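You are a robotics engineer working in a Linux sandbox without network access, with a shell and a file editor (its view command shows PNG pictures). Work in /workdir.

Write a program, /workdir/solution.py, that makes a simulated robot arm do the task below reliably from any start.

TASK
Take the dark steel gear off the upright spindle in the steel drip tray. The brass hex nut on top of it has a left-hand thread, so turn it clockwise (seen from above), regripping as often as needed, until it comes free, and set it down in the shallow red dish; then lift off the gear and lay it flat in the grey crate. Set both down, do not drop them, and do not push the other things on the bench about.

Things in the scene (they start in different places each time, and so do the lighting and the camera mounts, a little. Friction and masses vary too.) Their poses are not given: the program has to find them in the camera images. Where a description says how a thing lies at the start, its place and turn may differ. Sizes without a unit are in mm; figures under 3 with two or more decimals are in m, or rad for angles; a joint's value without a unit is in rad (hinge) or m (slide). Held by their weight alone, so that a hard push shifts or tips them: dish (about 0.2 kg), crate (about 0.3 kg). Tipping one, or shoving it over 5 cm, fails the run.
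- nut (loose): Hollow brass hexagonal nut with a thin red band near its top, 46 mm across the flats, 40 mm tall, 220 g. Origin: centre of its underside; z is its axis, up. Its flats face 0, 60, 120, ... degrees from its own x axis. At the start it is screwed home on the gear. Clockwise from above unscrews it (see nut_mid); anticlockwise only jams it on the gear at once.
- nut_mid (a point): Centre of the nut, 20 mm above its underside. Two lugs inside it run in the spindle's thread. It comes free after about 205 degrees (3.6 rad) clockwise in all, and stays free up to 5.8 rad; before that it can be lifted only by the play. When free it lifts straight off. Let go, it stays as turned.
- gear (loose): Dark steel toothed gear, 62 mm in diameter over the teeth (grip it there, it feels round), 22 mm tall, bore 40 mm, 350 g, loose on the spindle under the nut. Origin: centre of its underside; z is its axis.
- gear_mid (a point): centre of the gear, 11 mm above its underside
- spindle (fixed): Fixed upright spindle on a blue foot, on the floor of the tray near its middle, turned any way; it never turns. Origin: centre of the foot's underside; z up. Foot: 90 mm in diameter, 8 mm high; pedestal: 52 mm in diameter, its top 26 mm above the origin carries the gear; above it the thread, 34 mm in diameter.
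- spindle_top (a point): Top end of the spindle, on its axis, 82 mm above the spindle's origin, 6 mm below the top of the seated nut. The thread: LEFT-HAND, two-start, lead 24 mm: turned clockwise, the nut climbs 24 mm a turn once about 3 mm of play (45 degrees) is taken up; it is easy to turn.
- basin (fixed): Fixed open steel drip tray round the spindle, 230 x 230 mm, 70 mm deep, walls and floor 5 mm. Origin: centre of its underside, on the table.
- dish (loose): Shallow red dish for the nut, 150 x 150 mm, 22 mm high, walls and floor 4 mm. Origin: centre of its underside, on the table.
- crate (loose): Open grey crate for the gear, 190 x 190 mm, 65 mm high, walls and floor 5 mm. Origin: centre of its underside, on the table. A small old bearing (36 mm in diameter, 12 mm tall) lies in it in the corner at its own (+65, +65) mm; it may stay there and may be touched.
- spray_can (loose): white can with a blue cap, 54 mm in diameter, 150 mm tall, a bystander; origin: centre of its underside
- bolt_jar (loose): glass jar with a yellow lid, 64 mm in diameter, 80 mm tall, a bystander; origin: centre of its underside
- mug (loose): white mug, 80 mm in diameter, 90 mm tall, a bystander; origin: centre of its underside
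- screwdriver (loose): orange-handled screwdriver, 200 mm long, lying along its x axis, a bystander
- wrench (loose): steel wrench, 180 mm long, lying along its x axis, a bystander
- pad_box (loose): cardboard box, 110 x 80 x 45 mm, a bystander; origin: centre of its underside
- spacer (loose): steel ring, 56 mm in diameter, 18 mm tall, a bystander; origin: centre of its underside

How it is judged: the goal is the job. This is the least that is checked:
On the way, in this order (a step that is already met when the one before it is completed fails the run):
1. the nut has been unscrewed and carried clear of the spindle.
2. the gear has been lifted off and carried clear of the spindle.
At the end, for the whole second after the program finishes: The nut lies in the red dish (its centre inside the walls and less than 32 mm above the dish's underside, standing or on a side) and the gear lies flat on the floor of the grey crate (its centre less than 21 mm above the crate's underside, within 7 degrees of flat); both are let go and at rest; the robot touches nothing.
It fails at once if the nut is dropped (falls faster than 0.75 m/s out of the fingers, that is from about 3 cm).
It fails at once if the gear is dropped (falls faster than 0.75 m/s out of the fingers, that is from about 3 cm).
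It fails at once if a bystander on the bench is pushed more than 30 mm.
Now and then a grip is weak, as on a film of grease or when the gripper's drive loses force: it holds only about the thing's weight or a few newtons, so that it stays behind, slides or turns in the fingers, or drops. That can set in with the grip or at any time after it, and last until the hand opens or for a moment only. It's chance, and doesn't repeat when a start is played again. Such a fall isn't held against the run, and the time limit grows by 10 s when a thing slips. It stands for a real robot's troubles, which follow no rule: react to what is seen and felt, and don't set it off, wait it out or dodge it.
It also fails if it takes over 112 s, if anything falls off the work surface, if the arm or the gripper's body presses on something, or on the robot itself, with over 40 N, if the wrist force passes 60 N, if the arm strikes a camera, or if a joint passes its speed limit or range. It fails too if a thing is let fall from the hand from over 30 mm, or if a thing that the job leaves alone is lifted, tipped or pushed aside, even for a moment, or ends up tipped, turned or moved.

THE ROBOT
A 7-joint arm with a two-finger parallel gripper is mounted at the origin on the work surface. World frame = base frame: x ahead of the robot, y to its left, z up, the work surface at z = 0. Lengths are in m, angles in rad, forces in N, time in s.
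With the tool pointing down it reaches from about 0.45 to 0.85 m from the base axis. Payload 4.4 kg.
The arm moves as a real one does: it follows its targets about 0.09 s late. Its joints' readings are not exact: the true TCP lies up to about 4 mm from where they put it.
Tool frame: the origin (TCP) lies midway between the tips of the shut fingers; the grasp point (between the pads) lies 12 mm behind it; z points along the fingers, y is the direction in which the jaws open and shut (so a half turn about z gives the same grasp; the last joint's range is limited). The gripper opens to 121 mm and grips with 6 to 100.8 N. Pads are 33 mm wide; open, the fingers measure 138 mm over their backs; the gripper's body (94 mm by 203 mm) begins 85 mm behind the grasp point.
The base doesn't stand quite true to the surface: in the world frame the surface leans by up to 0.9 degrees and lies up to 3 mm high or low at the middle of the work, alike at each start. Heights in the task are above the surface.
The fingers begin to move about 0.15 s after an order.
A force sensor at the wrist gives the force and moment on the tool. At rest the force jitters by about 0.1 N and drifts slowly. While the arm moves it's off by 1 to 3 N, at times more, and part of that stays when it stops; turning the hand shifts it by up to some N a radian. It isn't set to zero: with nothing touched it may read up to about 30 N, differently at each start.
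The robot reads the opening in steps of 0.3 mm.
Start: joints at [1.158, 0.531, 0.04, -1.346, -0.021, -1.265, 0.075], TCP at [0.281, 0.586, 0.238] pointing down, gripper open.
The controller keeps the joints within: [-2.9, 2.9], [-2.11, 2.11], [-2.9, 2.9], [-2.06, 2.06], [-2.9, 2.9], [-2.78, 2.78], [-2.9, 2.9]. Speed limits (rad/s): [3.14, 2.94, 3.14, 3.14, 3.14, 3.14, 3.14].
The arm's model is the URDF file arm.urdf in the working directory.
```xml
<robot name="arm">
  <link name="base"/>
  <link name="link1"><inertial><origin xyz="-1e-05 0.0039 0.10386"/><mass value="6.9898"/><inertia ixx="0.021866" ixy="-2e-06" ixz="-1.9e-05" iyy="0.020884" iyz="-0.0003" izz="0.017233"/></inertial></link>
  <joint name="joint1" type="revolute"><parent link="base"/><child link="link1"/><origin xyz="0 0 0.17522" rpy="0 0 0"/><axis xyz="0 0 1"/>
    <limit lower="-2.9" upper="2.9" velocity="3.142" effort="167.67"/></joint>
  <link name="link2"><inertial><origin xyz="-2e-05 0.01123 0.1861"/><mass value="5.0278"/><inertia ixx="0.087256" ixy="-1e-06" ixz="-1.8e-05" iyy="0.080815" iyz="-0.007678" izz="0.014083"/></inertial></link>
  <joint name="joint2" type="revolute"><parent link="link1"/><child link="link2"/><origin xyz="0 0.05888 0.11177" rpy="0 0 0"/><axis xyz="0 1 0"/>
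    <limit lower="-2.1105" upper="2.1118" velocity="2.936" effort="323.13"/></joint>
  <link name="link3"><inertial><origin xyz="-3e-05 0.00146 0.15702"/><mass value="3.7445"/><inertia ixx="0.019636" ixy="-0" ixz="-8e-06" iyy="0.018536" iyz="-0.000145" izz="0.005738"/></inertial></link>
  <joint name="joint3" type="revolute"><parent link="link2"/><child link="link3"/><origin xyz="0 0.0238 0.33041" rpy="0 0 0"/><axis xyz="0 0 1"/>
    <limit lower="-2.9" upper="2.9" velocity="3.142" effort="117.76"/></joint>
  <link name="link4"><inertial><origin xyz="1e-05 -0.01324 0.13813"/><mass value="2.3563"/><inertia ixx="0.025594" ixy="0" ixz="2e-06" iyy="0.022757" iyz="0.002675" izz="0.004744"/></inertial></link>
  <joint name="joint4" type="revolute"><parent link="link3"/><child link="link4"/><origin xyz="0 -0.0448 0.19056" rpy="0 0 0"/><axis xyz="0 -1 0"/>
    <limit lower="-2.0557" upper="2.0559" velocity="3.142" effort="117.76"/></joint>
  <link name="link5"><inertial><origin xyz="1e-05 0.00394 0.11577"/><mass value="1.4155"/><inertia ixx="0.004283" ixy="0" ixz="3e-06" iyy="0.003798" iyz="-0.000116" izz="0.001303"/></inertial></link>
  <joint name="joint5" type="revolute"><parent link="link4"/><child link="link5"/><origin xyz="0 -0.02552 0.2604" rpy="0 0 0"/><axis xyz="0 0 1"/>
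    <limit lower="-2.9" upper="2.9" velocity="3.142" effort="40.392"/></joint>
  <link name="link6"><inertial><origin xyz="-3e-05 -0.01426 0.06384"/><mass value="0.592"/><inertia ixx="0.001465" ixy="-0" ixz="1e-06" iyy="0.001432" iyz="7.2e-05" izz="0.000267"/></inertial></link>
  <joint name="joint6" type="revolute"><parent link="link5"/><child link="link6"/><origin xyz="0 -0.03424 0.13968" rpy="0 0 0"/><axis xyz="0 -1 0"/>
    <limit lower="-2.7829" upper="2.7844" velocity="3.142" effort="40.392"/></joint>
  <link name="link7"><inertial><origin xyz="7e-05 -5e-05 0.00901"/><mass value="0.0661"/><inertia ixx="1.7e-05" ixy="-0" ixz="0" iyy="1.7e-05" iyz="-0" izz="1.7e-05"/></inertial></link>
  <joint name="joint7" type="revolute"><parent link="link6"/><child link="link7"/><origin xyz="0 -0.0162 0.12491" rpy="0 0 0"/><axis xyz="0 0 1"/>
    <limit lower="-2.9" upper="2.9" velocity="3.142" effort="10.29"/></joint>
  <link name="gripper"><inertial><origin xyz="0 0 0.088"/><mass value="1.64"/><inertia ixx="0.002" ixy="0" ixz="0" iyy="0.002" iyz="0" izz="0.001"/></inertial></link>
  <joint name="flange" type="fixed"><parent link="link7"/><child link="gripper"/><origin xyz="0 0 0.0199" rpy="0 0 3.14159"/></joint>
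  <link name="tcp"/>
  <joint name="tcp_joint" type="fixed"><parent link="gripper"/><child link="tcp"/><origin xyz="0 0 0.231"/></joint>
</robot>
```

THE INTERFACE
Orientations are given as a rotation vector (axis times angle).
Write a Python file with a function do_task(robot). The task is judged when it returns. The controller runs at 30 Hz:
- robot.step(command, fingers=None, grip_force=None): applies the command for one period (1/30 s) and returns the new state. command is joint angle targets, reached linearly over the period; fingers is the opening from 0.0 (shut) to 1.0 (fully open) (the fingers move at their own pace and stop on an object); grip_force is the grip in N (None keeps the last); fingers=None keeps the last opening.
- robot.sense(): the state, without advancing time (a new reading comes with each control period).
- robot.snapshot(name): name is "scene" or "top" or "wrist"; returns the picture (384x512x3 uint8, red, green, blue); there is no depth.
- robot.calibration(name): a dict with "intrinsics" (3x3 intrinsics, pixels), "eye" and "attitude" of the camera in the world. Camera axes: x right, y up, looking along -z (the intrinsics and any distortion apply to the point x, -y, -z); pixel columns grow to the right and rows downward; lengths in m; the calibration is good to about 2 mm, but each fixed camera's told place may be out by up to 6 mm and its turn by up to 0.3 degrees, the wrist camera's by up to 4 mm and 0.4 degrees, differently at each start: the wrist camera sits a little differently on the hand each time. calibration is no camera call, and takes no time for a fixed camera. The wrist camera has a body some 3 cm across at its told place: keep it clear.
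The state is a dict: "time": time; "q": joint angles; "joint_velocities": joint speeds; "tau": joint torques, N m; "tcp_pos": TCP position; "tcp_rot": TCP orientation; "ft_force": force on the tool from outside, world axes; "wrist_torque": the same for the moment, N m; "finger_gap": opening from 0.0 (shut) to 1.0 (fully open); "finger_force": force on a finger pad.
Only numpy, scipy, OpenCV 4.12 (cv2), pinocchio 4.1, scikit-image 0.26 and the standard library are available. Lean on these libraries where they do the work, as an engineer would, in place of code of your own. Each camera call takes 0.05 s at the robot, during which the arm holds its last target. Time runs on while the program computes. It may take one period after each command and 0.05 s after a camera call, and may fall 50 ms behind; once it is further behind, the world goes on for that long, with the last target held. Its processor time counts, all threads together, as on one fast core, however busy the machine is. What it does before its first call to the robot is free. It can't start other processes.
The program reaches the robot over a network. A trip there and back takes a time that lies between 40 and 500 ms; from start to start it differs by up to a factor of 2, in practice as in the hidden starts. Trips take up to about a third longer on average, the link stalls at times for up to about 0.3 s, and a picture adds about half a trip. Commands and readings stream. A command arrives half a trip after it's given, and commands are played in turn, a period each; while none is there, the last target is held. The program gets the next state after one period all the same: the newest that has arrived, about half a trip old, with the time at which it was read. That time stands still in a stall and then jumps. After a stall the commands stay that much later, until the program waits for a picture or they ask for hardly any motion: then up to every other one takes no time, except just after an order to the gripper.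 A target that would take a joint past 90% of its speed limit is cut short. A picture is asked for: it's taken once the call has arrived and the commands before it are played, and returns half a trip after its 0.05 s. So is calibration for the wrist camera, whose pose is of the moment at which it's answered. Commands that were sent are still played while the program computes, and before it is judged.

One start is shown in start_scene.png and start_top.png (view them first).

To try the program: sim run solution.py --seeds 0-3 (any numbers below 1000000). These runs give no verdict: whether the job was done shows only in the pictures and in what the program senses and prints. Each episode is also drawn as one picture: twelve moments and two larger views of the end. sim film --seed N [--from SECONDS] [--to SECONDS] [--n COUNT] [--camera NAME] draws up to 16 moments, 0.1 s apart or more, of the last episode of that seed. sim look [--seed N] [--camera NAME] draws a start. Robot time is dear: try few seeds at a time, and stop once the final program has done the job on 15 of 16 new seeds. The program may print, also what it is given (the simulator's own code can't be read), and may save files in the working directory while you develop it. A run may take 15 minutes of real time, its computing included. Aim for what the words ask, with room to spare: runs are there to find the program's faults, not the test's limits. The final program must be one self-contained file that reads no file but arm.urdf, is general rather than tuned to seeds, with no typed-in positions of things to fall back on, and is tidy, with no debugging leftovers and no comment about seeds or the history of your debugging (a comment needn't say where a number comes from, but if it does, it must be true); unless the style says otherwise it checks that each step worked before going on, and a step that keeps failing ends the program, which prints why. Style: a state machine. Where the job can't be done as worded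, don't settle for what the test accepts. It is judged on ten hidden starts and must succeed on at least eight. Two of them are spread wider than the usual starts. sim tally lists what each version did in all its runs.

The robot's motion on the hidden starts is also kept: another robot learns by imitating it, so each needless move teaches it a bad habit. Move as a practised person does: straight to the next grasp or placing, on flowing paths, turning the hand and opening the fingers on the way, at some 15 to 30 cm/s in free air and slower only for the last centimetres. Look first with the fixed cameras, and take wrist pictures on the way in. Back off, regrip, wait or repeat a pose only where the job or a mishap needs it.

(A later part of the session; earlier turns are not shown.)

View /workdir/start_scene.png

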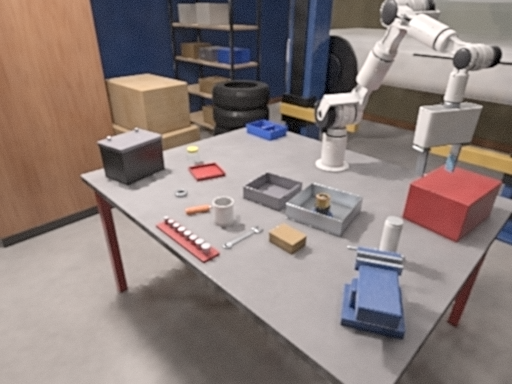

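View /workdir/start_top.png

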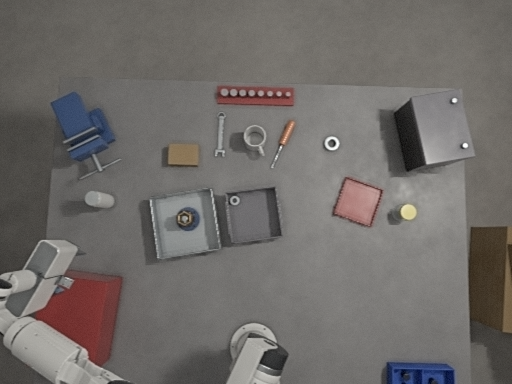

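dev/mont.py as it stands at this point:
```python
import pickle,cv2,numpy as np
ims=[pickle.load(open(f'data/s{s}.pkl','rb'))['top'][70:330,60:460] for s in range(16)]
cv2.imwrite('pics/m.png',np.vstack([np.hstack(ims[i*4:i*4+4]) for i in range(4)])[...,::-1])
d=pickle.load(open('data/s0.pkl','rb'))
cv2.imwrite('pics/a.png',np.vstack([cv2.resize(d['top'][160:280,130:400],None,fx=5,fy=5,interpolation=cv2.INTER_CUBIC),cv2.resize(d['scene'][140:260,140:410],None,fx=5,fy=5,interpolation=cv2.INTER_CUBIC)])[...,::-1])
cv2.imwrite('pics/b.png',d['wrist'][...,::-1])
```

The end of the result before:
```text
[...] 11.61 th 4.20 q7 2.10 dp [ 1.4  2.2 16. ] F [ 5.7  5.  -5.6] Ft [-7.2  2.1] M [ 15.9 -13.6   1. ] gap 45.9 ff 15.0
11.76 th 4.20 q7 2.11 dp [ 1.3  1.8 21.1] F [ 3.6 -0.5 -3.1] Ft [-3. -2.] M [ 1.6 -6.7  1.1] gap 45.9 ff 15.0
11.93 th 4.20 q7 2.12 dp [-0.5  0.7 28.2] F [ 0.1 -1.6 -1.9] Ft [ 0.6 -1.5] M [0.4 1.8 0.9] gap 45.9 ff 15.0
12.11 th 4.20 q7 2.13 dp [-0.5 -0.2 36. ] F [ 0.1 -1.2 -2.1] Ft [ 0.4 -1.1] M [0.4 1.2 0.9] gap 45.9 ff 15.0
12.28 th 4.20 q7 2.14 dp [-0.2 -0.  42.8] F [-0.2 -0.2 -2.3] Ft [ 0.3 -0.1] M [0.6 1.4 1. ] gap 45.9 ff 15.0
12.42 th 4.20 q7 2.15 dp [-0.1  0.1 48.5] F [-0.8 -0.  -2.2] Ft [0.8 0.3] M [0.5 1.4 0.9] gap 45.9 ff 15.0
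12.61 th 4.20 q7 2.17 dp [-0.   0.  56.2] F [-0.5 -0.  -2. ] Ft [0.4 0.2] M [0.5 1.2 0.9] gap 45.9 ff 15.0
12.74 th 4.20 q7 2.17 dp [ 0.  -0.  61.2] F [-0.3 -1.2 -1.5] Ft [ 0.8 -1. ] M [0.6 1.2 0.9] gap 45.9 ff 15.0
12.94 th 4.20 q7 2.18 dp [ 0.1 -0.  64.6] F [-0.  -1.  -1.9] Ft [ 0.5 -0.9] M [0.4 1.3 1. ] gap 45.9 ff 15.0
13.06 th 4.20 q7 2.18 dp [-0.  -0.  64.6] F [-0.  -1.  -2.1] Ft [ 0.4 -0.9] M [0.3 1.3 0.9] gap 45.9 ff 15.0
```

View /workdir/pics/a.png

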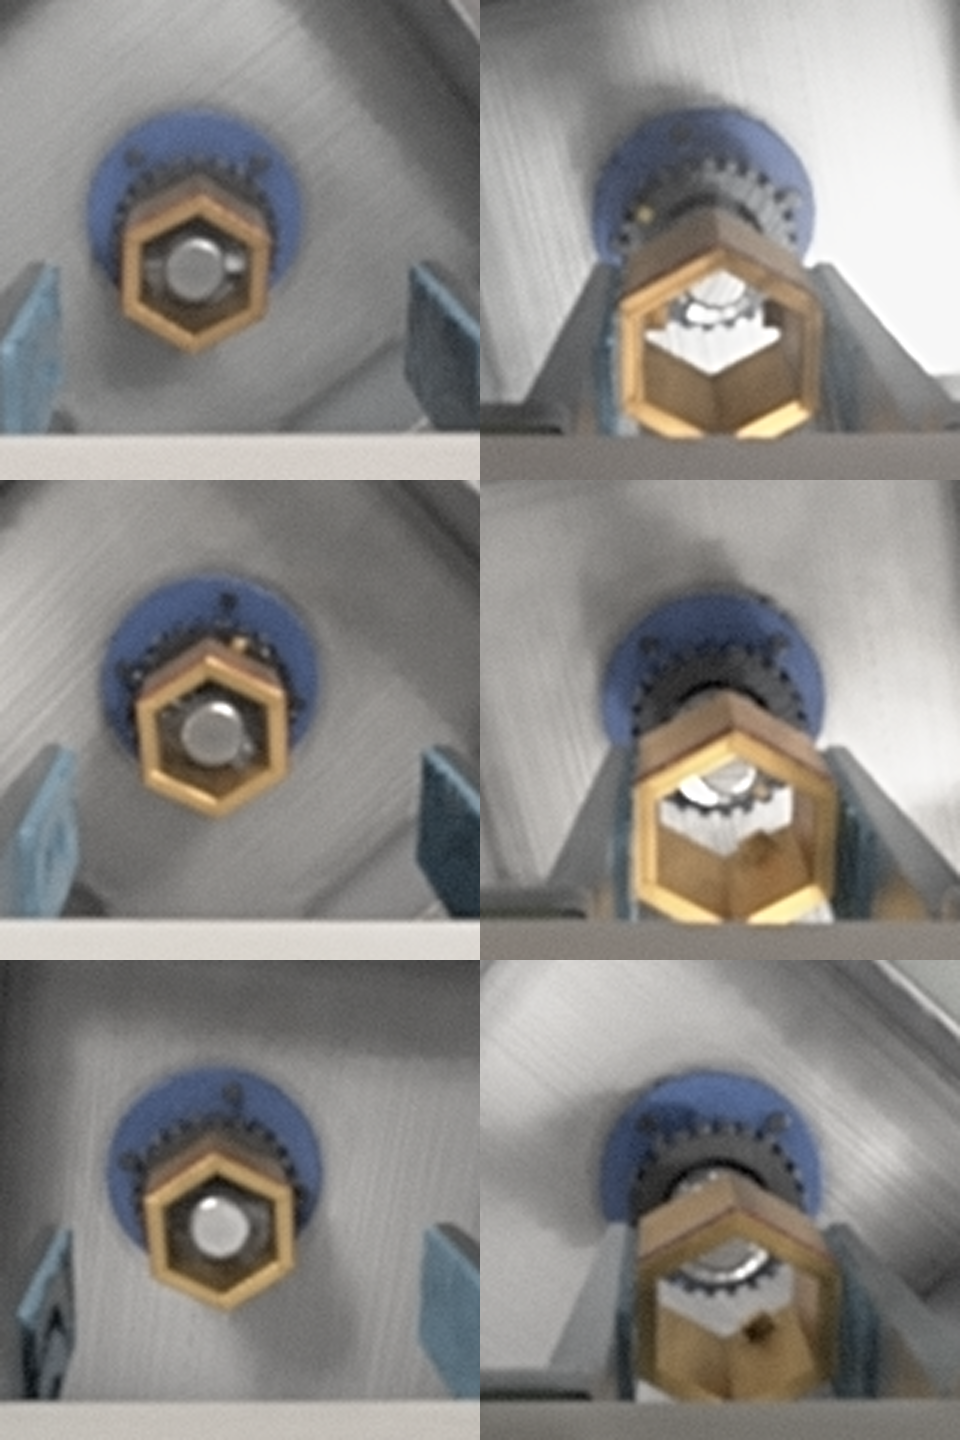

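```bash
cd /workdir; cat > solution.py <<'E'
"""Unscrew the brass nut and set it in the red dish, then lay the gear in the grey crate.

The fixed cameras give the layout, a wrist picture gives the nut's exact pose, and the
finger gap and the wrist force tell whether each step worked. `Job` is the state machine.
A hand pose is (x, y, z, yaw, swivel): the TCP pointing down, and the angle of joint 3.
"""
from collections import Counter, namedtuple
from dataclasses import dataclass

import cv2
import numpy as np
import pinocchio as pin
from scipy import ndimage, optimize
from scipy.spatial.transform import Rotation

cv2.setNumThreads(1)

# Things. Heights are above the work surface.
NUT_FLATS, NUT_HEIGHT, NUT_RING = 0.046, 0.040, 0.0205
GEAR_DIAMETER, GEAR_BORE, GEAR_HEIGHT = 0.062, 0.040, 0.022
GEAR_SEAT = 0.031
NUT_SEAT = GEAR_SEAT + GEAR_HEIGHT
NUT_TOP = NUT_SEAT + NUT_HEIGHT
FOOT_RADIUS = 0.045
BoxSize = namedtuple("BoxSize", "side height wall")
TRAY, DISH, CRATE = BoxSize(0.230, 0.070, 0.005), BoxSize(0.150, 0.022, 0.004), BoxSize(0.190, 0.065, 0.005)
BEARING_OFFSET, BEARING_TOP = 0.065, 0.017

# Thread. The nut is free between 3.6 and 5.8 rad.
CLIMB = 0.024 / (2 * np.pi)
THREAD_PLAY = 0.003
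FULL_TURN, SURELY_FREE = 4.3, 4.0

# Robot.
DT = 1 / 30
MAX_GAP = 0.121
LOOK_GAP = 0.091
PAD_WIDTH = 0.033
BODY_EDGE = (0.0252, -0.110)  # tool x and z of a line that the wrist camera sees as the body's edge
ROLL_LIMIT, ELBOW_LIMIT = 2.82, 2.01
GRIP_FORCE = 16.0  # light, so that the pads slide before the wrist is overloaded
BUMP_FORCE, TOUCH_FORCE = 25.0, 4.0

# Motion.
FAST, NEAR, SLOW, CREEP = 0.28, 0.14, 0.035, 0.009
TURN_RATE = 1.7
CLEAR_HEIGHT = 0.122  # fingertips this high carry a thing over the spindle and all walls
LOOK_DISTANCE = 0.045
INNER_RADIUS = 0.47

MAX_TRIES = 6
TIME_LIMIT = 108.0


class Failure(Exception):
    """The job cannot go on."""


# ---------------------------------------------------------------- geometry

def unit(angle):
    return np.stack([np.cos(angle), np.sin(angle)], -1)


def at_height(xy, z):
    xy = np.asarray(xy, float)
    return np.concatenate([xy, np.broadcast_to(z, xy.shape[:-1])[..., None]], -1)


def offsets(reach, step):
    line = np.arange(-reach, reach + step / 2, step)
    return np.stack(np.meshgrid(line, line), -1).reshape(-1, 2)


def polygon(sides, apothem, yaw, count, share):
    """Points on the middle `share` of a regular polygon's sides, and their normals: (..., sides, count, 2)."""
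    angle = np.asarray(yaw)[..., None, None] + 2 * np.pi / sides * np.arange(sides)[:, None]
    along = np.linspace(-share, share, count)[:, None] * apothem * np.tan(np.pi / sides)
    points = apothem * unit(angle) + along * unit(angle + np.pi / 2)
    return points, np.broadcast_to(unit(angle), points.shape)


def best_index(score):
    return np.unravel_index(score.argmax(), score.shape)


@dataclass
class Box:
    """An open square container."""
    size: BoxSize
    centre: np.ndarray
    yaw: float

    def depth_inside(self, xy):
        """Distance from the middle of the nearest wall; negative outside."""
        axes = unit(self.yaw + np.array([0, np.pi / 2]))
        return (self.size.side - self.size.wall) / 2 - np.abs((xy - self.centre) @ axes.T).max(-1)


class Grid:
    """A raster on a level plane; columns run along x and rows along y."""

    def __init__(self, low, high, cell):
        self.origin, self.cell = np.asarray(low, float), cell
        self.size = tuple(int(n) for n in (np.asarray(high) - self.origin) / cell)

    def to_world(self, cells):
        return self.origin + self.cell * np.asarray(cells, float)

    def ring_mean(self, plan, inner, outer):
        n = int(outer / self.cell) + 1
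        radius = np.hypot(*np.mgrid[-n:n + 1, -n:n + 1]) * self.cell
        kernel = ((radius >= inner) & (radius < outer)).astype(np.float32)
        return cv2.filter2D(plan, -1, kernel / kernel.sum())

    def peaks(self, score, count):
        rows, cols = np.nonzero(score == cv2.dilate(score, np.ones((7, 7), np.uint8)))
        order = np.argsort(-score[rows, cols])[:count]
        return self.to_world(np.c_[cols[order], rows[order]]), score[rows[order], cols[order]]


BENCH = Grid((0.15, -0.80), (0.99, 0.80), 0.003)


# ---------------------------------------------------------------- vision

class View:
    """A picture and its camera. The fields are logarithmic, so contrasts don't depend on the light."""

    def __init__(self, image, intrinsics, eye, rotation):
        self.eye = np.asarray(eye)
        self.matrix = intrinsics @ np.diag([1.0, -1.0, -1.0]) @ rotation.T
        self.red, self.green, self.blue = cv2.split(np.log(image.astype(np.float32) + 10))
        self.grey = (self.red + self.green + self.blue) / 3
        self.warmth = self.red - self.blue

    def project(self, points):
        rays = (points - self.eye) @ self.matrix.T
        return rays[..., :2] / rays[..., 2:]

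    def sample(self, field, points):
        pixels = self.project(points)
        return ndimage.map_coordinates(field, [pixels[..., 1], pixels[..., 0]], order=1, mode="nearest")

    def plan(self, field, z, grid):
        """The field as it would look from straight above if all lay at height z."""
        to_ray = np.c_[grid.cell * np.eye(3, 2), np.r_[grid.origin, z] - self.eye]
        return cv2.warpPerspective(field, self.matrix @ to_ray, grid.size, borderMode=cv2.BORDER_REPLICATE,
                                   flags=cv2.INTER_LINEAR | cv2.WARP_INVERSE_MAP)

    def slope(self, field, points, normal, shifts):
        """The field's slope across a line of points, for each shift of the line along its normal."""
        profile = self.sample(field, points + shifts[:, None, None] * normal).mean(1)
        return ndimage.gaussian_filter1d(profile, 4, order=1, mode="nearest")


def match_hexagon(view, field, centres, z):
    """Centre, yaw and contrast of the best match to the nut's bright top face."""
    yaws = np.radians(np.arange(0, 60, 5))

    def level(apothem):
        points = centres[:, None, None, None] + polygon(6, apothem, yaws, 2, 0.6)[0]
        return view.sample(field, at_height(points, z)).mean((2, 3))

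    contrast = level(NUT_RING) - (level(NUT_RING - 0.005) + level(NUT_RING + 0.005)) / 2
    i, j = best_index(contrast)
    return centres[i], yaws[j], contrast[i, j]


def find_seated_nut(top):
    """Place and yaw of a brass hexagon that stands over a blue disc, or None."""
    warmth = top.plan(top.warmth, NUT_TOP, BENCH)
    around = BENCH.ring_mean(warmth, 0.062, 0.080)
    brass = BENCH.ring_mean(warmth, 0.015, 0.025) - around
    blue = around - BENCH.ring_mean(warmth, 0.032, 0.050)
    matches = []
    for place, colour in zip(*BENCH.peaks(np.minimum(brass, 2 * blue), 4)):
        centre, yaw, contrast = match_hexagon(top, top.red, place + offsets(0.009, 0.0015), NUT_TOP)
        matches.append((max(colour, 0) * contrast, centre, yaw))
    score, centre, yaw = max(matches, key=lambda match: match[0])
    return (centre, yaw) if score > 0.015 else None


def find_dish(top):
    """The red square of the dish's size, or None."""
    redness, yellowness = (cv2.GaussianBlur(top.plan(field, DISH.height, BENCH), (0, 0), 0.7)
                           for field in (top.red - top.green, top.green - top.blue))
    mask = ((redness > 0.2) & (yellowness < 0.2)).astype(np.uint8)
    least, dish = 0.6, None
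    for contour in cv2.findContours(mask, cv2.RETR_EXTERNAL, cv2.CHAIN_APPROX_SIMPLE)[0]:
        centre, size, angle = cv2.minAreaRect(contour)
        unfilled = 1 - cv2.contourArea(contour) / max(np.prod(size), 1)
        misfit = np.abs(np.array(size) * BENCH.cell / DISH.side - 1).sum() + unfilled
        if misfit < least:
            least, dish = misfit, Box(DISH, BENCH.to_world(centre), np.radians(angle))
    return dish


def rim_score(view, size, centres, yaws):
    """How well all four sides of a container's rim lie on edges in the picture, from 0 to 1."""
    points, normals = polygon(4, (size.side - size.wall) / 2, yaws, 12, 0.9)
    points = points + centres[..., None, None, :]
    inner, rim, outer = (view.sample(view.grey, at_height(points + shift * normals, size.height))
                         for shift in (-0.006, 0, 0.006))
    sides = sum(np.abs(np.tanh((rim - beside) / 0.15).mean(-1)) for beside in (inner, outer)) / 2
    return (sides.mean(-1) + sides.min(-1)) / 2


def fit_box(views, size, centres, yaws):
    score = np.mean([rim_score(view, size, centres[:, None], yaws) for view in views], 0)
    i, j = best_index(score)
    return score[i, j], Box(size, centres[i], yaws[j])


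def find_crate(top, scene, taken):
    """The square rim with the bearing in its corner, or None. Shadows alone can look like a rim."""
    grey = top.plan(top.grey, BEARING_TOP, BENCH)
    ring = BENCH.ring_mean(grey, 0.009, 0.016)
    bearings, contrasts = BENCH.peaks(
        ring - np.maximum(BENCH.ring_mean(grey, 0, 0.005), BENCH.ring_mean(grey, 0.020, 0.025)), 25)
    yaws = np.radians(np.arange(0, 360, 3))
    centres = bearings[:, None] - BEARING_OFFSET * np.sqrt(2) * unit(yaws + np.pi / 4)
    coarse = rim_score(top, CRATE, centres, yaws)
    for place in taken:
        coarse[np.linalg.norm(centres - place, axis=-1) < 0.15] = 0
    fits = []
    for i in np.argsort(-coarse.max(1))[:4]:
        j = coarse[i].argmax()
        score, box = fit_box([top, scene], CRATE, centres[i, j] + offsets(0.006, 0.003),
                             yaws[j] + np.radians(np.linspace(-3, 3, 5)))
        fits.append((score + 0.3 * min(contrasts[i], 0.4), box))
    score, box = max(fits, key=lambda fit: fit[0])
    return box if score > 0.25 else None


def mount_error(view, gap):
    """How far the hand appears shifted in a wrist view that is posed in the tool frame."""
    shifts = np.arange(-0.008, 0.008, 0.0001)
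    x_axis, y_axis, _ = np.eye(3)
    body = []
    for y in np.linspace(-0.05, 0.05, 5):
        line = np.linspace([BODY_EDGE[0], y - 0.012, BODY_EDGE[1]], [BODY_EDGE[0], y + 0.012, BODY_EDGE[1]], 30)
        body.append(shifts[np.abs(view.slope(view.grey, line, x_axis, shifts)).argmax()])
    pads = []
    for side in (1, -1):
        line = np.linspace([-0.006, side * gap / 2, 0], [0.008, side * gap / 2, 0], 20)
        pads.append(np.maximum(-side * view.slope(view.warmth, line, y_axis, shifts), 0)
                    + np.abs(view.slope(view.grey, line, y_axis, shifts)) / 2)
    both = shifts[sum(ndimage.gaussian_filter1d(np.sqrt(pad), 6) for pad in pads).argmax()]
    near = np.abs(shifts - both) < 0.0015
    return np.array([np.median(body), np.mean([shifts[(pad * near).argmax()] for pad in pads]), 0])


def measure_nut(view, xy, heights):
    """Centre of an upright nut's top face and the direction of a flat, or None. Its size gives the height."""
    bright = view.warmth + view.grey
    matches = [(*match_hexagon(view, bright, xy + offsets(0.018, 0.002), z), z) for z in heights]
    centre, yaw, contrast, z = max(matches, key=lambda match: match[2])
    top = np.r_[centre, z]
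    shifts = np.arange(-0.0025, 0.0025, 0.0001)
    for _ in range(2):
        rows, found = [], []
        for side, field in ((-1, view.red), (1, bright)):
            points, normals = polygon(6, NUT_RING + side * 0.0028, yaw, 12, 0.75)
            for line, normal in zip(points.reshape(12, 6, 2), normals.reshape(12, 6, 2)[:, 0]):
                x, y = line.mean(0)
                rows.append([*normal, x * normal[1] - y * normal[0], NUT_RING])
                slope = view.slope(field, top + at_height(line, 0), at_height(normal, 0), shifts)
                found.append(shifts[(-side * slope).argmax()])
        fit = optimize.least_squares(lambda p: 1000 * (np.dot(rows, p) - found), np.zeros(4),
                                     loss="soft_l1", f_scale=0.3, x_scale=[0.001, 0.001, 0.05, 0.05])
        dx, dy, turn, growth = fit.x
        top = view.eye + (top + [dx, dy, 0] - view.eye) / (1 + growth)
        yaw += turn
    return (top, yaw) if contrast > 0.25 and fit.fun.std() < 1.0 else None


#LOOSE

# ---------------------------------------------------------------- motion

def trajectory(start, legs, blend=0.4):
    """One pose per control period along legs of (pose, speed), the corners and ends smoothed."""
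    poses, times = [start], [0.0]
    for pose, speed in legs:
        change = np.abs(pose - poses[-1])
        times.append(times[-1] + max(np.linalg.norm(change[:3]) / speed, change[3:].max() / TURN_RATE, 1e-4))
        poses.append(pose)
    half = round(blend / DT / 2)
    ticks = np.arange(-2 * half + 1, times[-1] / DT + 2 * half + 1) * DT
    window = np.hanning(2 * half + 3)[1:-1]
    return np.stack([np.convolve(np.interp(ticks, times, axis), window / window.sum(), "valid")
                     for axis in np.transpose(poses)], -1)


def with_height(pose, z):
    return np.r_[pose[:2], z, pose[3:]]


def arch(start, goal, floor):
    """Legs that rise to the height `floor`, cross over, and end above the goal."""
    first, last = (with_height(pose, max(pose[2], floor)) for pose in (start, goal))
    distance = np.linalg.norm(last[:2] - first[:2])
    if distance < 0.02:
        return [(with_height(goal, max(start[2], goal[2])), NEAR)]
    share = np.linspace(0, 1, 25)
    poses = np.linspace(first, last, len(share))
    # Round the ends, and keep out of the zone near the base where the elbow runs out of range.
    from_end = np.minimum(share, 1 - share) * distance
    poses[:, 2] = np.maximum(poses[:, 2], floor + 0.02 * (1 - np.exp(-from_end / 0.025)))
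    radius = np.linalg.norm(poses[:, :2], axis=1)
    least = np.interp(share, [0, 1], np.minimum(radius[[0, -1]], INNER_RADIUS))
    poses[:, :2] *= np.maximum(least / radius, 1)[:, None]
    return [(first, NEAR)] + [(pose, FAST) for pose in poses[1:]]


class Arm:
    """Streams hand poses to the robot and keeps its latest readings."""

    SOLVED_JOINTS = [0, 1, 3, 4, 5, 6]

    def __init__(self, robot):
        self.model = pin.buildModelFromUrdf("arm.urdf")
        self.data = self.model.createData()
        self.tcp = self.model.getFrameId("tcp")
        self.robot = robot
        self.state = robot.sense()
        self.q = np.array(self.state["q"])
        frame = self.forward(self.q)
        self.pose = np.r_[frame.translation, np.arctan2(frame.rotation[1, 0], frame.rotation[0, 0]), self.q[2]]
        self.opening = MAX_GAP
        self.forces = [self.state["ft_force"]]
        self.zero_force()
        camera = robot.calibration("wrist")
        self.intrinsics = camera["intrinsics"]
        self.mount = frame.inverse() * pin.SE3(pin.exp3(np.array(camera["attitude"])), np.array(camera["eye"]))
        self.mount_error = None

    @property
    def gap(self):
        return self.state["finger_gap"] * MAX_GAP

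    @property
    def force(self):
        return np.mean(self.forces[-2:], 0) - self.force_zero

    def zero_force(self):
        self.force_zero = np.median(self.forces, 0)

    def bumped(self):
        return np.linalg.norm(self.force) > BUMP_FORCE

    def forward(self, q):
        pin.framesForwardKinematics(self.model, self.data, q)
        return self.data.oMf[self.tcp].copy()

    def inverse(self, pose, q):
        rotation = pin.rpy.rpyToMatrix(np.pi, 0, pose[3])
        q = q.copy()
        q[2] = pose[4]
        for _ in range(20):
            frame = self.forward(q)
            error = np.r_[pose[:3] - frame.translation, pin.log3(rotation @ frame.rotation.T)]
            if np.abs(error).max() < 1e-6:
                return q
            jacobian = pin.computeFrameJacobian(self.model, self.data, q, self.tcp, pin.LOCAL_WORLD_ALIGNED)
            q[self.SOLVED_JOINTS] += np.linalg.solve(jacobian[:, self.SOLVED_JOINTS], error)
        raise Failure(f"the point {pose[:3].round(3)} is out of reach")

    def joints_at(self, pose):
        q = self.q
        for between in np.linspace(self.pose, pose, 8):
            q = self.inverse(between, q)
        return q

    def swivel_for(self, xy, z):
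        """The swivel nearest the present one with which the elbow can fold enough to reach a point."""
        for swivel in np.arange(self.pose[4], -1.5, -0.1):
            if abs(self.joints_at(np.r_[xy, z, self.pose[3], swivel])[3]) < ELBOW_LIMIT:
                return swivel
        raise Failure(f"the place {np.round(xy, 3)} is too near the base")

    def pose_at(self, point, yaw, period, swivel, spare=0.0, margin=0.0):
        """The pose at yaw + n * period that needs the least turning and can turn clockwise by `spare`."""
        pose = np.r_[point, self.pose[3], swivel]
        turns = (yaw - pose[3]) % period + period * np.arange(-7, 7)
        roll = self.joints_at(pose)[6] - turns
        turns = turns[(roll > margin - ROLL_LIMIT) & (roll + spare < ROLL_LIMIT - margin)]
        pose[3] += turns[np.abs(turns).argmin()]
        return pose

    def step(self, pose):
        self.q, self.pose = self.inverse(pose, self.q), pose
        self.state = self.robot.step(self.q, fingers=self.opening / MAX_GAP, grip_force=GRIP_FORCE)
        self.forces = self.forces[-4:] + [self.state["ft_force"]]

    def follow(self, poses, stop):
        """Play the poses. If `stop()` comes true first, brake along them and return False."""
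        for i, pose in enumerate(poses):
            self.step(pose)
            if stop():
                for index in i + np.cumsum([0.8, 0.6, 0.4, 0.2]):
                    self.step(np.array([np.interp(index, np.arange(len(poses)), axis) for axis in poses.T]))
                return False
        return True

    def move(self, legs, stop=None):
        return self.follow(trajectory(self.pose, legs), stop or self.bumped)

    def hold_until(self, done, timeout):
        for _ in range(round(timeout / DT)):
            self.step(self.pose)
            if done():
                return True
        return False

    def relax(self):
        """Take the load off by moving the target to where the hand really is."""
        self.follow(np.linspace(self.pose, np.r_[self.state["tcp_pos"], self.pose[3:]], 5)[1:], lambda: False)

    def grip(self, width):
        """Close on a thing at least `width` wide; True once the fingers rest on it."""
        self.opening = width - 0.008
        gaps = []

        def settled():
            gaps.append(self.gap)
            steady = len(gaps) > 2 and np.ptp(gaps[-3:]) < 0.0004
            return steady and self.state["finger_force"] > GRIP_FORCE / 2

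        return self.hold_until(settled, 1.6) and self.gap > width - 0.004

    def release(self):
        """Open the fingers clear of what they hold."""
        held = self.gap
        self.opening = max(held + 0.024, self.opening)
        if not self.hold_until(lambda: self.gap > min(held + 0.004, self.opening - 0.002), 2.0):
            raise Failure("the fingers do not open")

    def fixed_view(self, name):
        camera = self.robot.calibration(name)
        return View(self.robot.snapshot(name), camera["intrinsics"], camera["eye"],
                    Rotation.from_rotvec(camera["attitude"]).as_matrix())

    def wrist_view(self):
        """A wrist picture. The first one also tells how the camera really sits on the hand."""
        image = self.robot.snapshot("wrist")
        self.state = self.robot.sense()
        if self.mount_error is None:
            in_hand = View(image, self.intrinsics, self.mount.translation, self.mount.rotation)
            self.mount_error = mount_error(in_hand, self.gap)
        camera = self.forward(np.array(self.state["q"])) * pin.SE3(np.eye(3), -self.mount_error) * self.mount
        return View(image, self.intrinsics, camera.translation, camera.rotation)


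# ---------------------------------------------------------------- the job

@dataclass
class Part:
    name: str
    width: float  # the least width at which it can be gripped
    height: float
    tip_height: float  # of the fingertips above its underside when gripped


NUT = Part("nut", NUT_HEIGHT, NUT_HEIGHT, 0.010)
GEAR = Part("gear", GEAR_DIAMETER - 0.002, GEAR_HEIGHT, 0.006)


class Job:
    """Each state is a method that does one step, checks it and returns the next state."""

    def __init__(self, robot):
        self.arm = Arm(robot)
        self.part = NUT  # the part being moved
        self.first_view = self.dish = self.crate = None
        self.spindle, self.nut_yaw, self.nut_top = None, None, NUT_TOP
        self.surface = None  # height of the work surface, measured at the spindle
        self.swivel = self.arm.pose[4]
        self.turned = 0.0
        self.held_gap = None
        self.sighting = None  # where the part was last known to be

    def run(self):
        state, tries = self.survey, Counter()
        while state is not None:
            step = f"{state.__name__} ({self.part.name})"
            tries[step] += 1
            if tries[step] > MAX_TRIES:
                raise Failure(f"the step {step} keeps failing")
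            if self.arm.state["time"] > TIME_LIMIT:
                raise Failure(f"out of time before the step {step}")
            state = state()

    @property
    def target(self):
        return self.dish if self.part is NUT else self.crate

    def report(self, trouble):
        print(f"{self.arm.state['time']:.1f} s: {trouble}")

    def travel(self, goal, approach=NEAR):
        """Bring the empty hand to a pose, over everything on the bench."""
        if not self.arm.move(arch(self.arm.pose, goal, CLEAR_HEIGHT) + [(goal, approach)]):
            self.arm.relax()
            self.report("the hand met an obstacle")
            return False
        return True

    def upright_pose(self, xy, z):
        """A pose with the wide gripper body roughly front to back, away from tall things at the bench's ends."""
        pose = self.arm.pose_at(np.r_[xy, z], np.pi / 2, np.pi, self.swivel, margin=0.35)
        pose[3] += np.clip(self.arm.pose[3] - pose[3], -0.35, 0.35)
        return pose

    def flats_pose(self, z, margin=0.0):
        """A pose over the spindle with the jaws facing two flats and room to finish the turn."""
        return self.arm.pose_at(np.r_[self.spindle, z], self.nut_yaw + np.pi / 2, np.pi / 3, self.swivel,
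                                spare=self.turn_left(), margin=margin)

    def turn_left(self):
        return FULL_TURN - self.turned if self.turned < SURELY_FREE else 0.0

    def lost(self):
        return self.arm.gap < self.arm.opening + 0.003

    def survey(self):
        top, scene = self.arm.fixed_view("top"), self.arm.fixed_view("scene")
        nut, self.dish = find_seated_nut(top), find_dish(top)
        if nut is None or self.dish is None:
            self.report("the nut or the dish is not to be seen")
            return self.survey
        self.spindle, self.nut_yaw = nut
        self.crate = find_crate(top, scene, [self.spindle, self.dish.centre])
        if self.crate is None:
            self.report("the crate is not to be seen")
            return self.survey
        self.first_view = top
        self.swivel = min(self.arm.swivel_for(xy, z) for xy, z in (
            (self.spindle, GEAR_SEAT - 0.005), (self.dish.centre, 0.0), (self.crate.centre, 0.0)))
        return self.look_at_nut

    def look_at_nut(self):
        arm, first = self.arm, self.surface is None
        arm.opening = LOOK_GAP
        hover = self.flats_pose(NUT_TOP + self.turned * CLIMB + LOOK_DISTANCE, margin=0.12)
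        if not arm.move(arch(arm.pose, hover, 0.175 if first else hover[2]) + [(hover, FAST)]):
            raise Failure("the hand met an obstacle on its way to the nut")
        heights = [NUT_TOP] if first else self.surface + NUT_TOP + np.array([0, 0.009, 0.018])
        found = measure_nut(arm.wrist_view(), self.spindle, heights)
        if found is None or not first and np.linalg.norm(found[0][:2] - self.spindle) > 0.008:
            self.report("no nut seen on the spindle")
            return self.look_at_nut if first else self.search
        self.spindle, self.nut_top, self.nut_yaw = found[0][:2], found[0][2], found[1]
        if first:
            self.surface = self.nut_top - NUT_TOP
        else:
            rise = self.nut_top - self.surface - NUT_TOP
            self.turned = (rise + THREAD_PLAY) / CLIMB if rise > 0.001 else min(self.turned, 0.5)
        return self.grip_nut

    def grip_nut(self):
        arm = self.arm
        arm.zero_force()
        grasp = self.flats_pose(self.nut_top - NUT_HEIGHT + NUT.tip_height)
        arm.opening = NUT_FLATS + 0.028
        if not arm.move([(with_height(grasp, self.nut_top + 0.012), NEAR), (grasp, NEAR)]):
            arm.relax()
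        elif arm.grip(NUT_FLATS) and arm.gap < NUT_FLATS + 0.002:
            self.held_gap = arm.gap
            return self.unscrew if self.turn_left() else self.carry
        self.report("no firm grip on the nut's flats")
        arm.release()
        return self.look_at_nut

    def unscrew(self):
        """Turn clockwise and rise with the thread, in the middle of its play."""
        arm, start, before = self.arm, self.arm.pose, self.turned
        resting = max(before * CLIMB - THREAD_PLAY, 0)
        legs = [(start + [0, 0, max(angle * CLIMB - THREAD_PLAY / 2, 0) - resting, before - angle, 0], NEAR)
                for angle in np.linspace(before, FULL_TURN, 20)[1:]]
        steady = arm.move(legs, lambda: arm.bumped() or abs(arm.gap - self.held_gap) > 0.002)
        self.turned += start[3] - arm.pose[3]
        self.nut_yaw = arm.pose[3] + np.pi / 2
        if steady:
            return self.carry
        self.report("the nut did not follow the fingers")
        arm.release()
        return self.look_at_nut

    def carry(self):
        """Lift the part straight up, bring it over its container and lower it nearly to the floor."""
        arm = self.arm
        touch = self.surface + self.target.size.wall + self.part.tip_height
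        goal = self.upright_pose(self.target.centre, touch + 0.005)
        legs = arch(arm.pose, goal, CLEAR_HEIGHT) + [(with_height(goal, touch + 0.016), FAST * 0.7), (goal, SLOW)]
        poses = trajectory(arm.pose, legs + [(with_height(goal, touch - 0.014), CREEP)])
        lowering = len(trajectory(arm.pose, legs)) - 12
        if arm.follow(poses[:lowering], lambda: self.lost() or arm.bumped()):
            self.descent = poses[lowering:]
            return self.set_down
        return self.let_go

    def set_down(self):
        """Creep on down until the floor takes the weight, then let go."""
        arm = self.arm
        arm.zero_force()
        for pose in self.descent:
            arm.step(pose)
            if self.lost():
                return self.let_go
            if arm.force[2] > TOUCH_FORCE:
                break
        else:
            return self.let_go
        arm.release()
        return self.next_part

    def let_go(self):
        raise Failure("lost")

    def search(self):
        raise Failure("search")

    def next_part(self):
        if self.part is GEAR:
            return self.withdraw
        self.part = GEAR
        return self.grip_gear

    def grip_gear(self):
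        arm = self.arm
        arm.opening = GEAR_DIAMETER + 0.022
        arm.zero_force()
        if self.travel(self.upright_pose(self.spindle, self.surface + GEAR_SEAT + GEAR.tip_height)):
            arm.zero_force()
            if arm.grip(GEAR.width):
                return self.carry
        self.report("no firm grip on the gear")
        arm.release()
        return self.grip_gear

    def withdraw(self):
        self.arm.move([(with_height(self.arm.pose, CLEAR_HEIGHT), FAST * 0.7)], lambda: False)
        self.arm.wrist_view()
        return None


def do_task(robot):
    try:
        Job(robot).run()
        print("done: the nut is in the dish and the gear in the crate")
    except Failure as failure:
        print(f"stopped: {failure}")
E
cat > dev/wrap.py <<'E'

import pickle as _p
_do=do_task
class _R:
    def __init__(s,r): s.r=r;s.log=[];s.pics=[];s.tag='';s.job=None
    def sense(s): return s.r.sense()
    def calibration(s,n): return s.r.calibration(n)
    def snapshot(s,n): return s.r.snapshot(n)
    def step(s,q,fingers=None,grip_force=None):
        if '_inject' in globals(): q,fingers,grip_force=_inject(s,q,fingers,grip_force)
        st=s.r.step(q,fingers,grip_force);s.log.append((s.tag,s.job.arm.pose.copy(),fingers,st));return st
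def do_task(robot):
    r=_R(robot);ev=[]
    def wrapst(n):
        f=getattr(Job,n)
        def g(self,*a):
            r.job=self;r.tag=n;ev.append('%s@%.1f'%(n,self.arm.state['time']));return f(self,*a)
        g.__name__=n;setattr(Job,n,g)
    for n in 'survey look_at_nut grip_nut unscrew carry set_down let_go search search_bench grip_gear withdraw grip_loose look_at_loose release check_gear'.split():
        if hasattr(Job,n): wrapst(n)
    vi=View.__init__
    def vi2(self,*a): r.pics.append((r.tag,a));vi(self,*a)
    View.__init__=vi2
    try: _do(r)
    finally:
        j=r.job;k=int(r.pics[0][1][2][0]*1e9)
        print(' '.join(ev));print(k,'surface %.1f'%(1e3*(j.surface or 0)),'spindle',np.round(j.spindle,3),'mount',None if j.arm.mount_error is None else np.round(j.arm.mount_error*1e3,1),'swivel %.2f'%j.swivel)
        _p.dump(dict(log=r.log,pics=r.pics,surface=j.surface,spindle=j.spindle,dish=(j.dish.centre,j.dish.yaw),crate=(j.crate.centre,j.crate.yaw)),open('data/r_%d.pkl'%k,'wb'))
E
cat > dev/t5.py <<'E'
import sys,pickle,time,glob; sys.path.insert(0,'.')
from solution import *
np.set_printoptions(precision=3,suppress=True,linewidth=200)
for s in range(16):
    d=pickle.load(open(f'data/s{s}.pkl','rb'))
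    top,sc=[View(d[n],d[n+'_cal']['intrinsics'],d[n+'_cal']['eye'],Rotation.from_rotvec(d[n+'_cal']['attitude']).as_matrix()) for n in('top','scene')]
    t=time.process_time();n=find_seated_nut(top);di=find_dish(top);c=find_crate(top,sc,[n[0],di.centre])
    print(s,n[0],round(np.degrees(n[1])),di.centre,c.centre,round(time.process_time()-t,3))
E
python3 dev/t5.py && cat solution.py dev/wrap.py > e1.py && sim run e1.py --seeds 3-5
```

```text
0 [ 0.42  -0.155] 30 [0.43  0.333] [0.535 0.105] 0.121
1 [0.428 0.331] 30 [ 0.592 -0.31 ] [0.619 0.116] 0.103
2 [ 0.628 -0.105] 55 [0.581 0.178] [ 0.388 -0.335] 0.098
3 [0.447 0.236] 25 [ 0.429 -0.377] [ 0.505 -0.052] 0.1
4 [ 0.474 -0.028] 45 [0.573 0.313] [ 0.52  -0.385] 0.102
5 [ 0.534 -0.228] 15 [ 0.625 -0.021] [0.508 0.388] 0.101
6 [ 0.601 -0.262] 0 [0.571 0.088] [0.526 0.395] 0.099
7 [ 0.492 -0.389] 10 [0.574 0.336] [0.478 0.045] 0.103
8 [0.425 0.073] 0 [ 0.517 -0.283] [0.475 0.381] 0.102
9 [ 0.573 -0.389] 30 [0.494 0.383] [0.469 0.086] 0.101
10 [ 0.585 -0.302] 45 [0.514 0.205] [ 0.505 -0.015] 0.101
11 [ 0.414 -0.12 ] 15 [ 0.414 -0.39 ] [0.532 0.302] 0.103
12 [ 0.466 -0.178] 5 [0.392 0.376] [0.631 0.134] 0.104
13 [ 0.55  -0.337] 35 [0.398 0.261] [0.543 0.002] 0.104
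14 [0.543 0.213] 10 [ 0.389 -0.347] [ 0.658 -0.115] 0.105
15 [0.522 0.047] 10 [ 0.517 -0.22 ] [0.522 0.398] 0.104
seed 3: ran (24.48 s, 0.07 s of it while the program computed)
  peaks (forces smoothed over 0.04 s; joint_speed as a share of its limit): {'wrist_N': 22.93, 'joint_speed': 0.61}
  printed:
    done: the nut is in the dish and the gear in the crate
    survey@0.0 look_at_nut@0.0 grip_nut@3.3 unscrew@5.0 carry@7.9 set_down@11.3 grip_gear@12.8 carry@17.6 set_down@20.2 withdraw@21.6
    428625047 surface -1.3 spindle [0.443 0.242] mount [-0.8  0.5  0. ] swivel 0.04
seed 4: ran (23.69 s, 0.07 s of it while the program computed)
  peaks (forces smoothed over 0.04 s; joint_speed as a share of its limit): {'wrist_N': 26.06, 'joint_speed': 0.54}
  printed:
    done: the nut is in the dish and the gear in the crate
    survey@0.0 look_at_nut@0.0 grip_nut@4.3 unscrew@5.9 carry@8.8 set_down@11.3 grip_gear@12.8 carry@16.6 set_down@19.4 withdraw@20.9
    405243549 surface -3.8 spindle [ 0.48  -0.026] mount [ 2.4 -0.4  0. ] swivel -0.26
seed 5: ran (19.21 s, 0.08 s of it while the program computed)
  peaks (forces smoothed over 0.04 s; joint_speed as a share of its limit): {'wrist_N': 21.68, 'joint_speed': 0.54}
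  printed:
    stopped: lost
    survey@0.0 look_at_nut@0.0 grip_nut@5.2 unscrew@6.9 carry@9.8 set_down@11.8 grip_gear@13.4 carry@16.8 let_go@17.7
    414232118 surface -2.5 spindle [ 0.538 -0.229] mount [3.6 0.8 0. ] swivel 0.04
seed 3 drawn, picture: /workdir/pics/film_25_3.png
seed 4 drawn, picture: /workdir/pics/film_25_4.png
seed 5 drawn, picture: /workdir/pics/film_25_5.png
3 run
```

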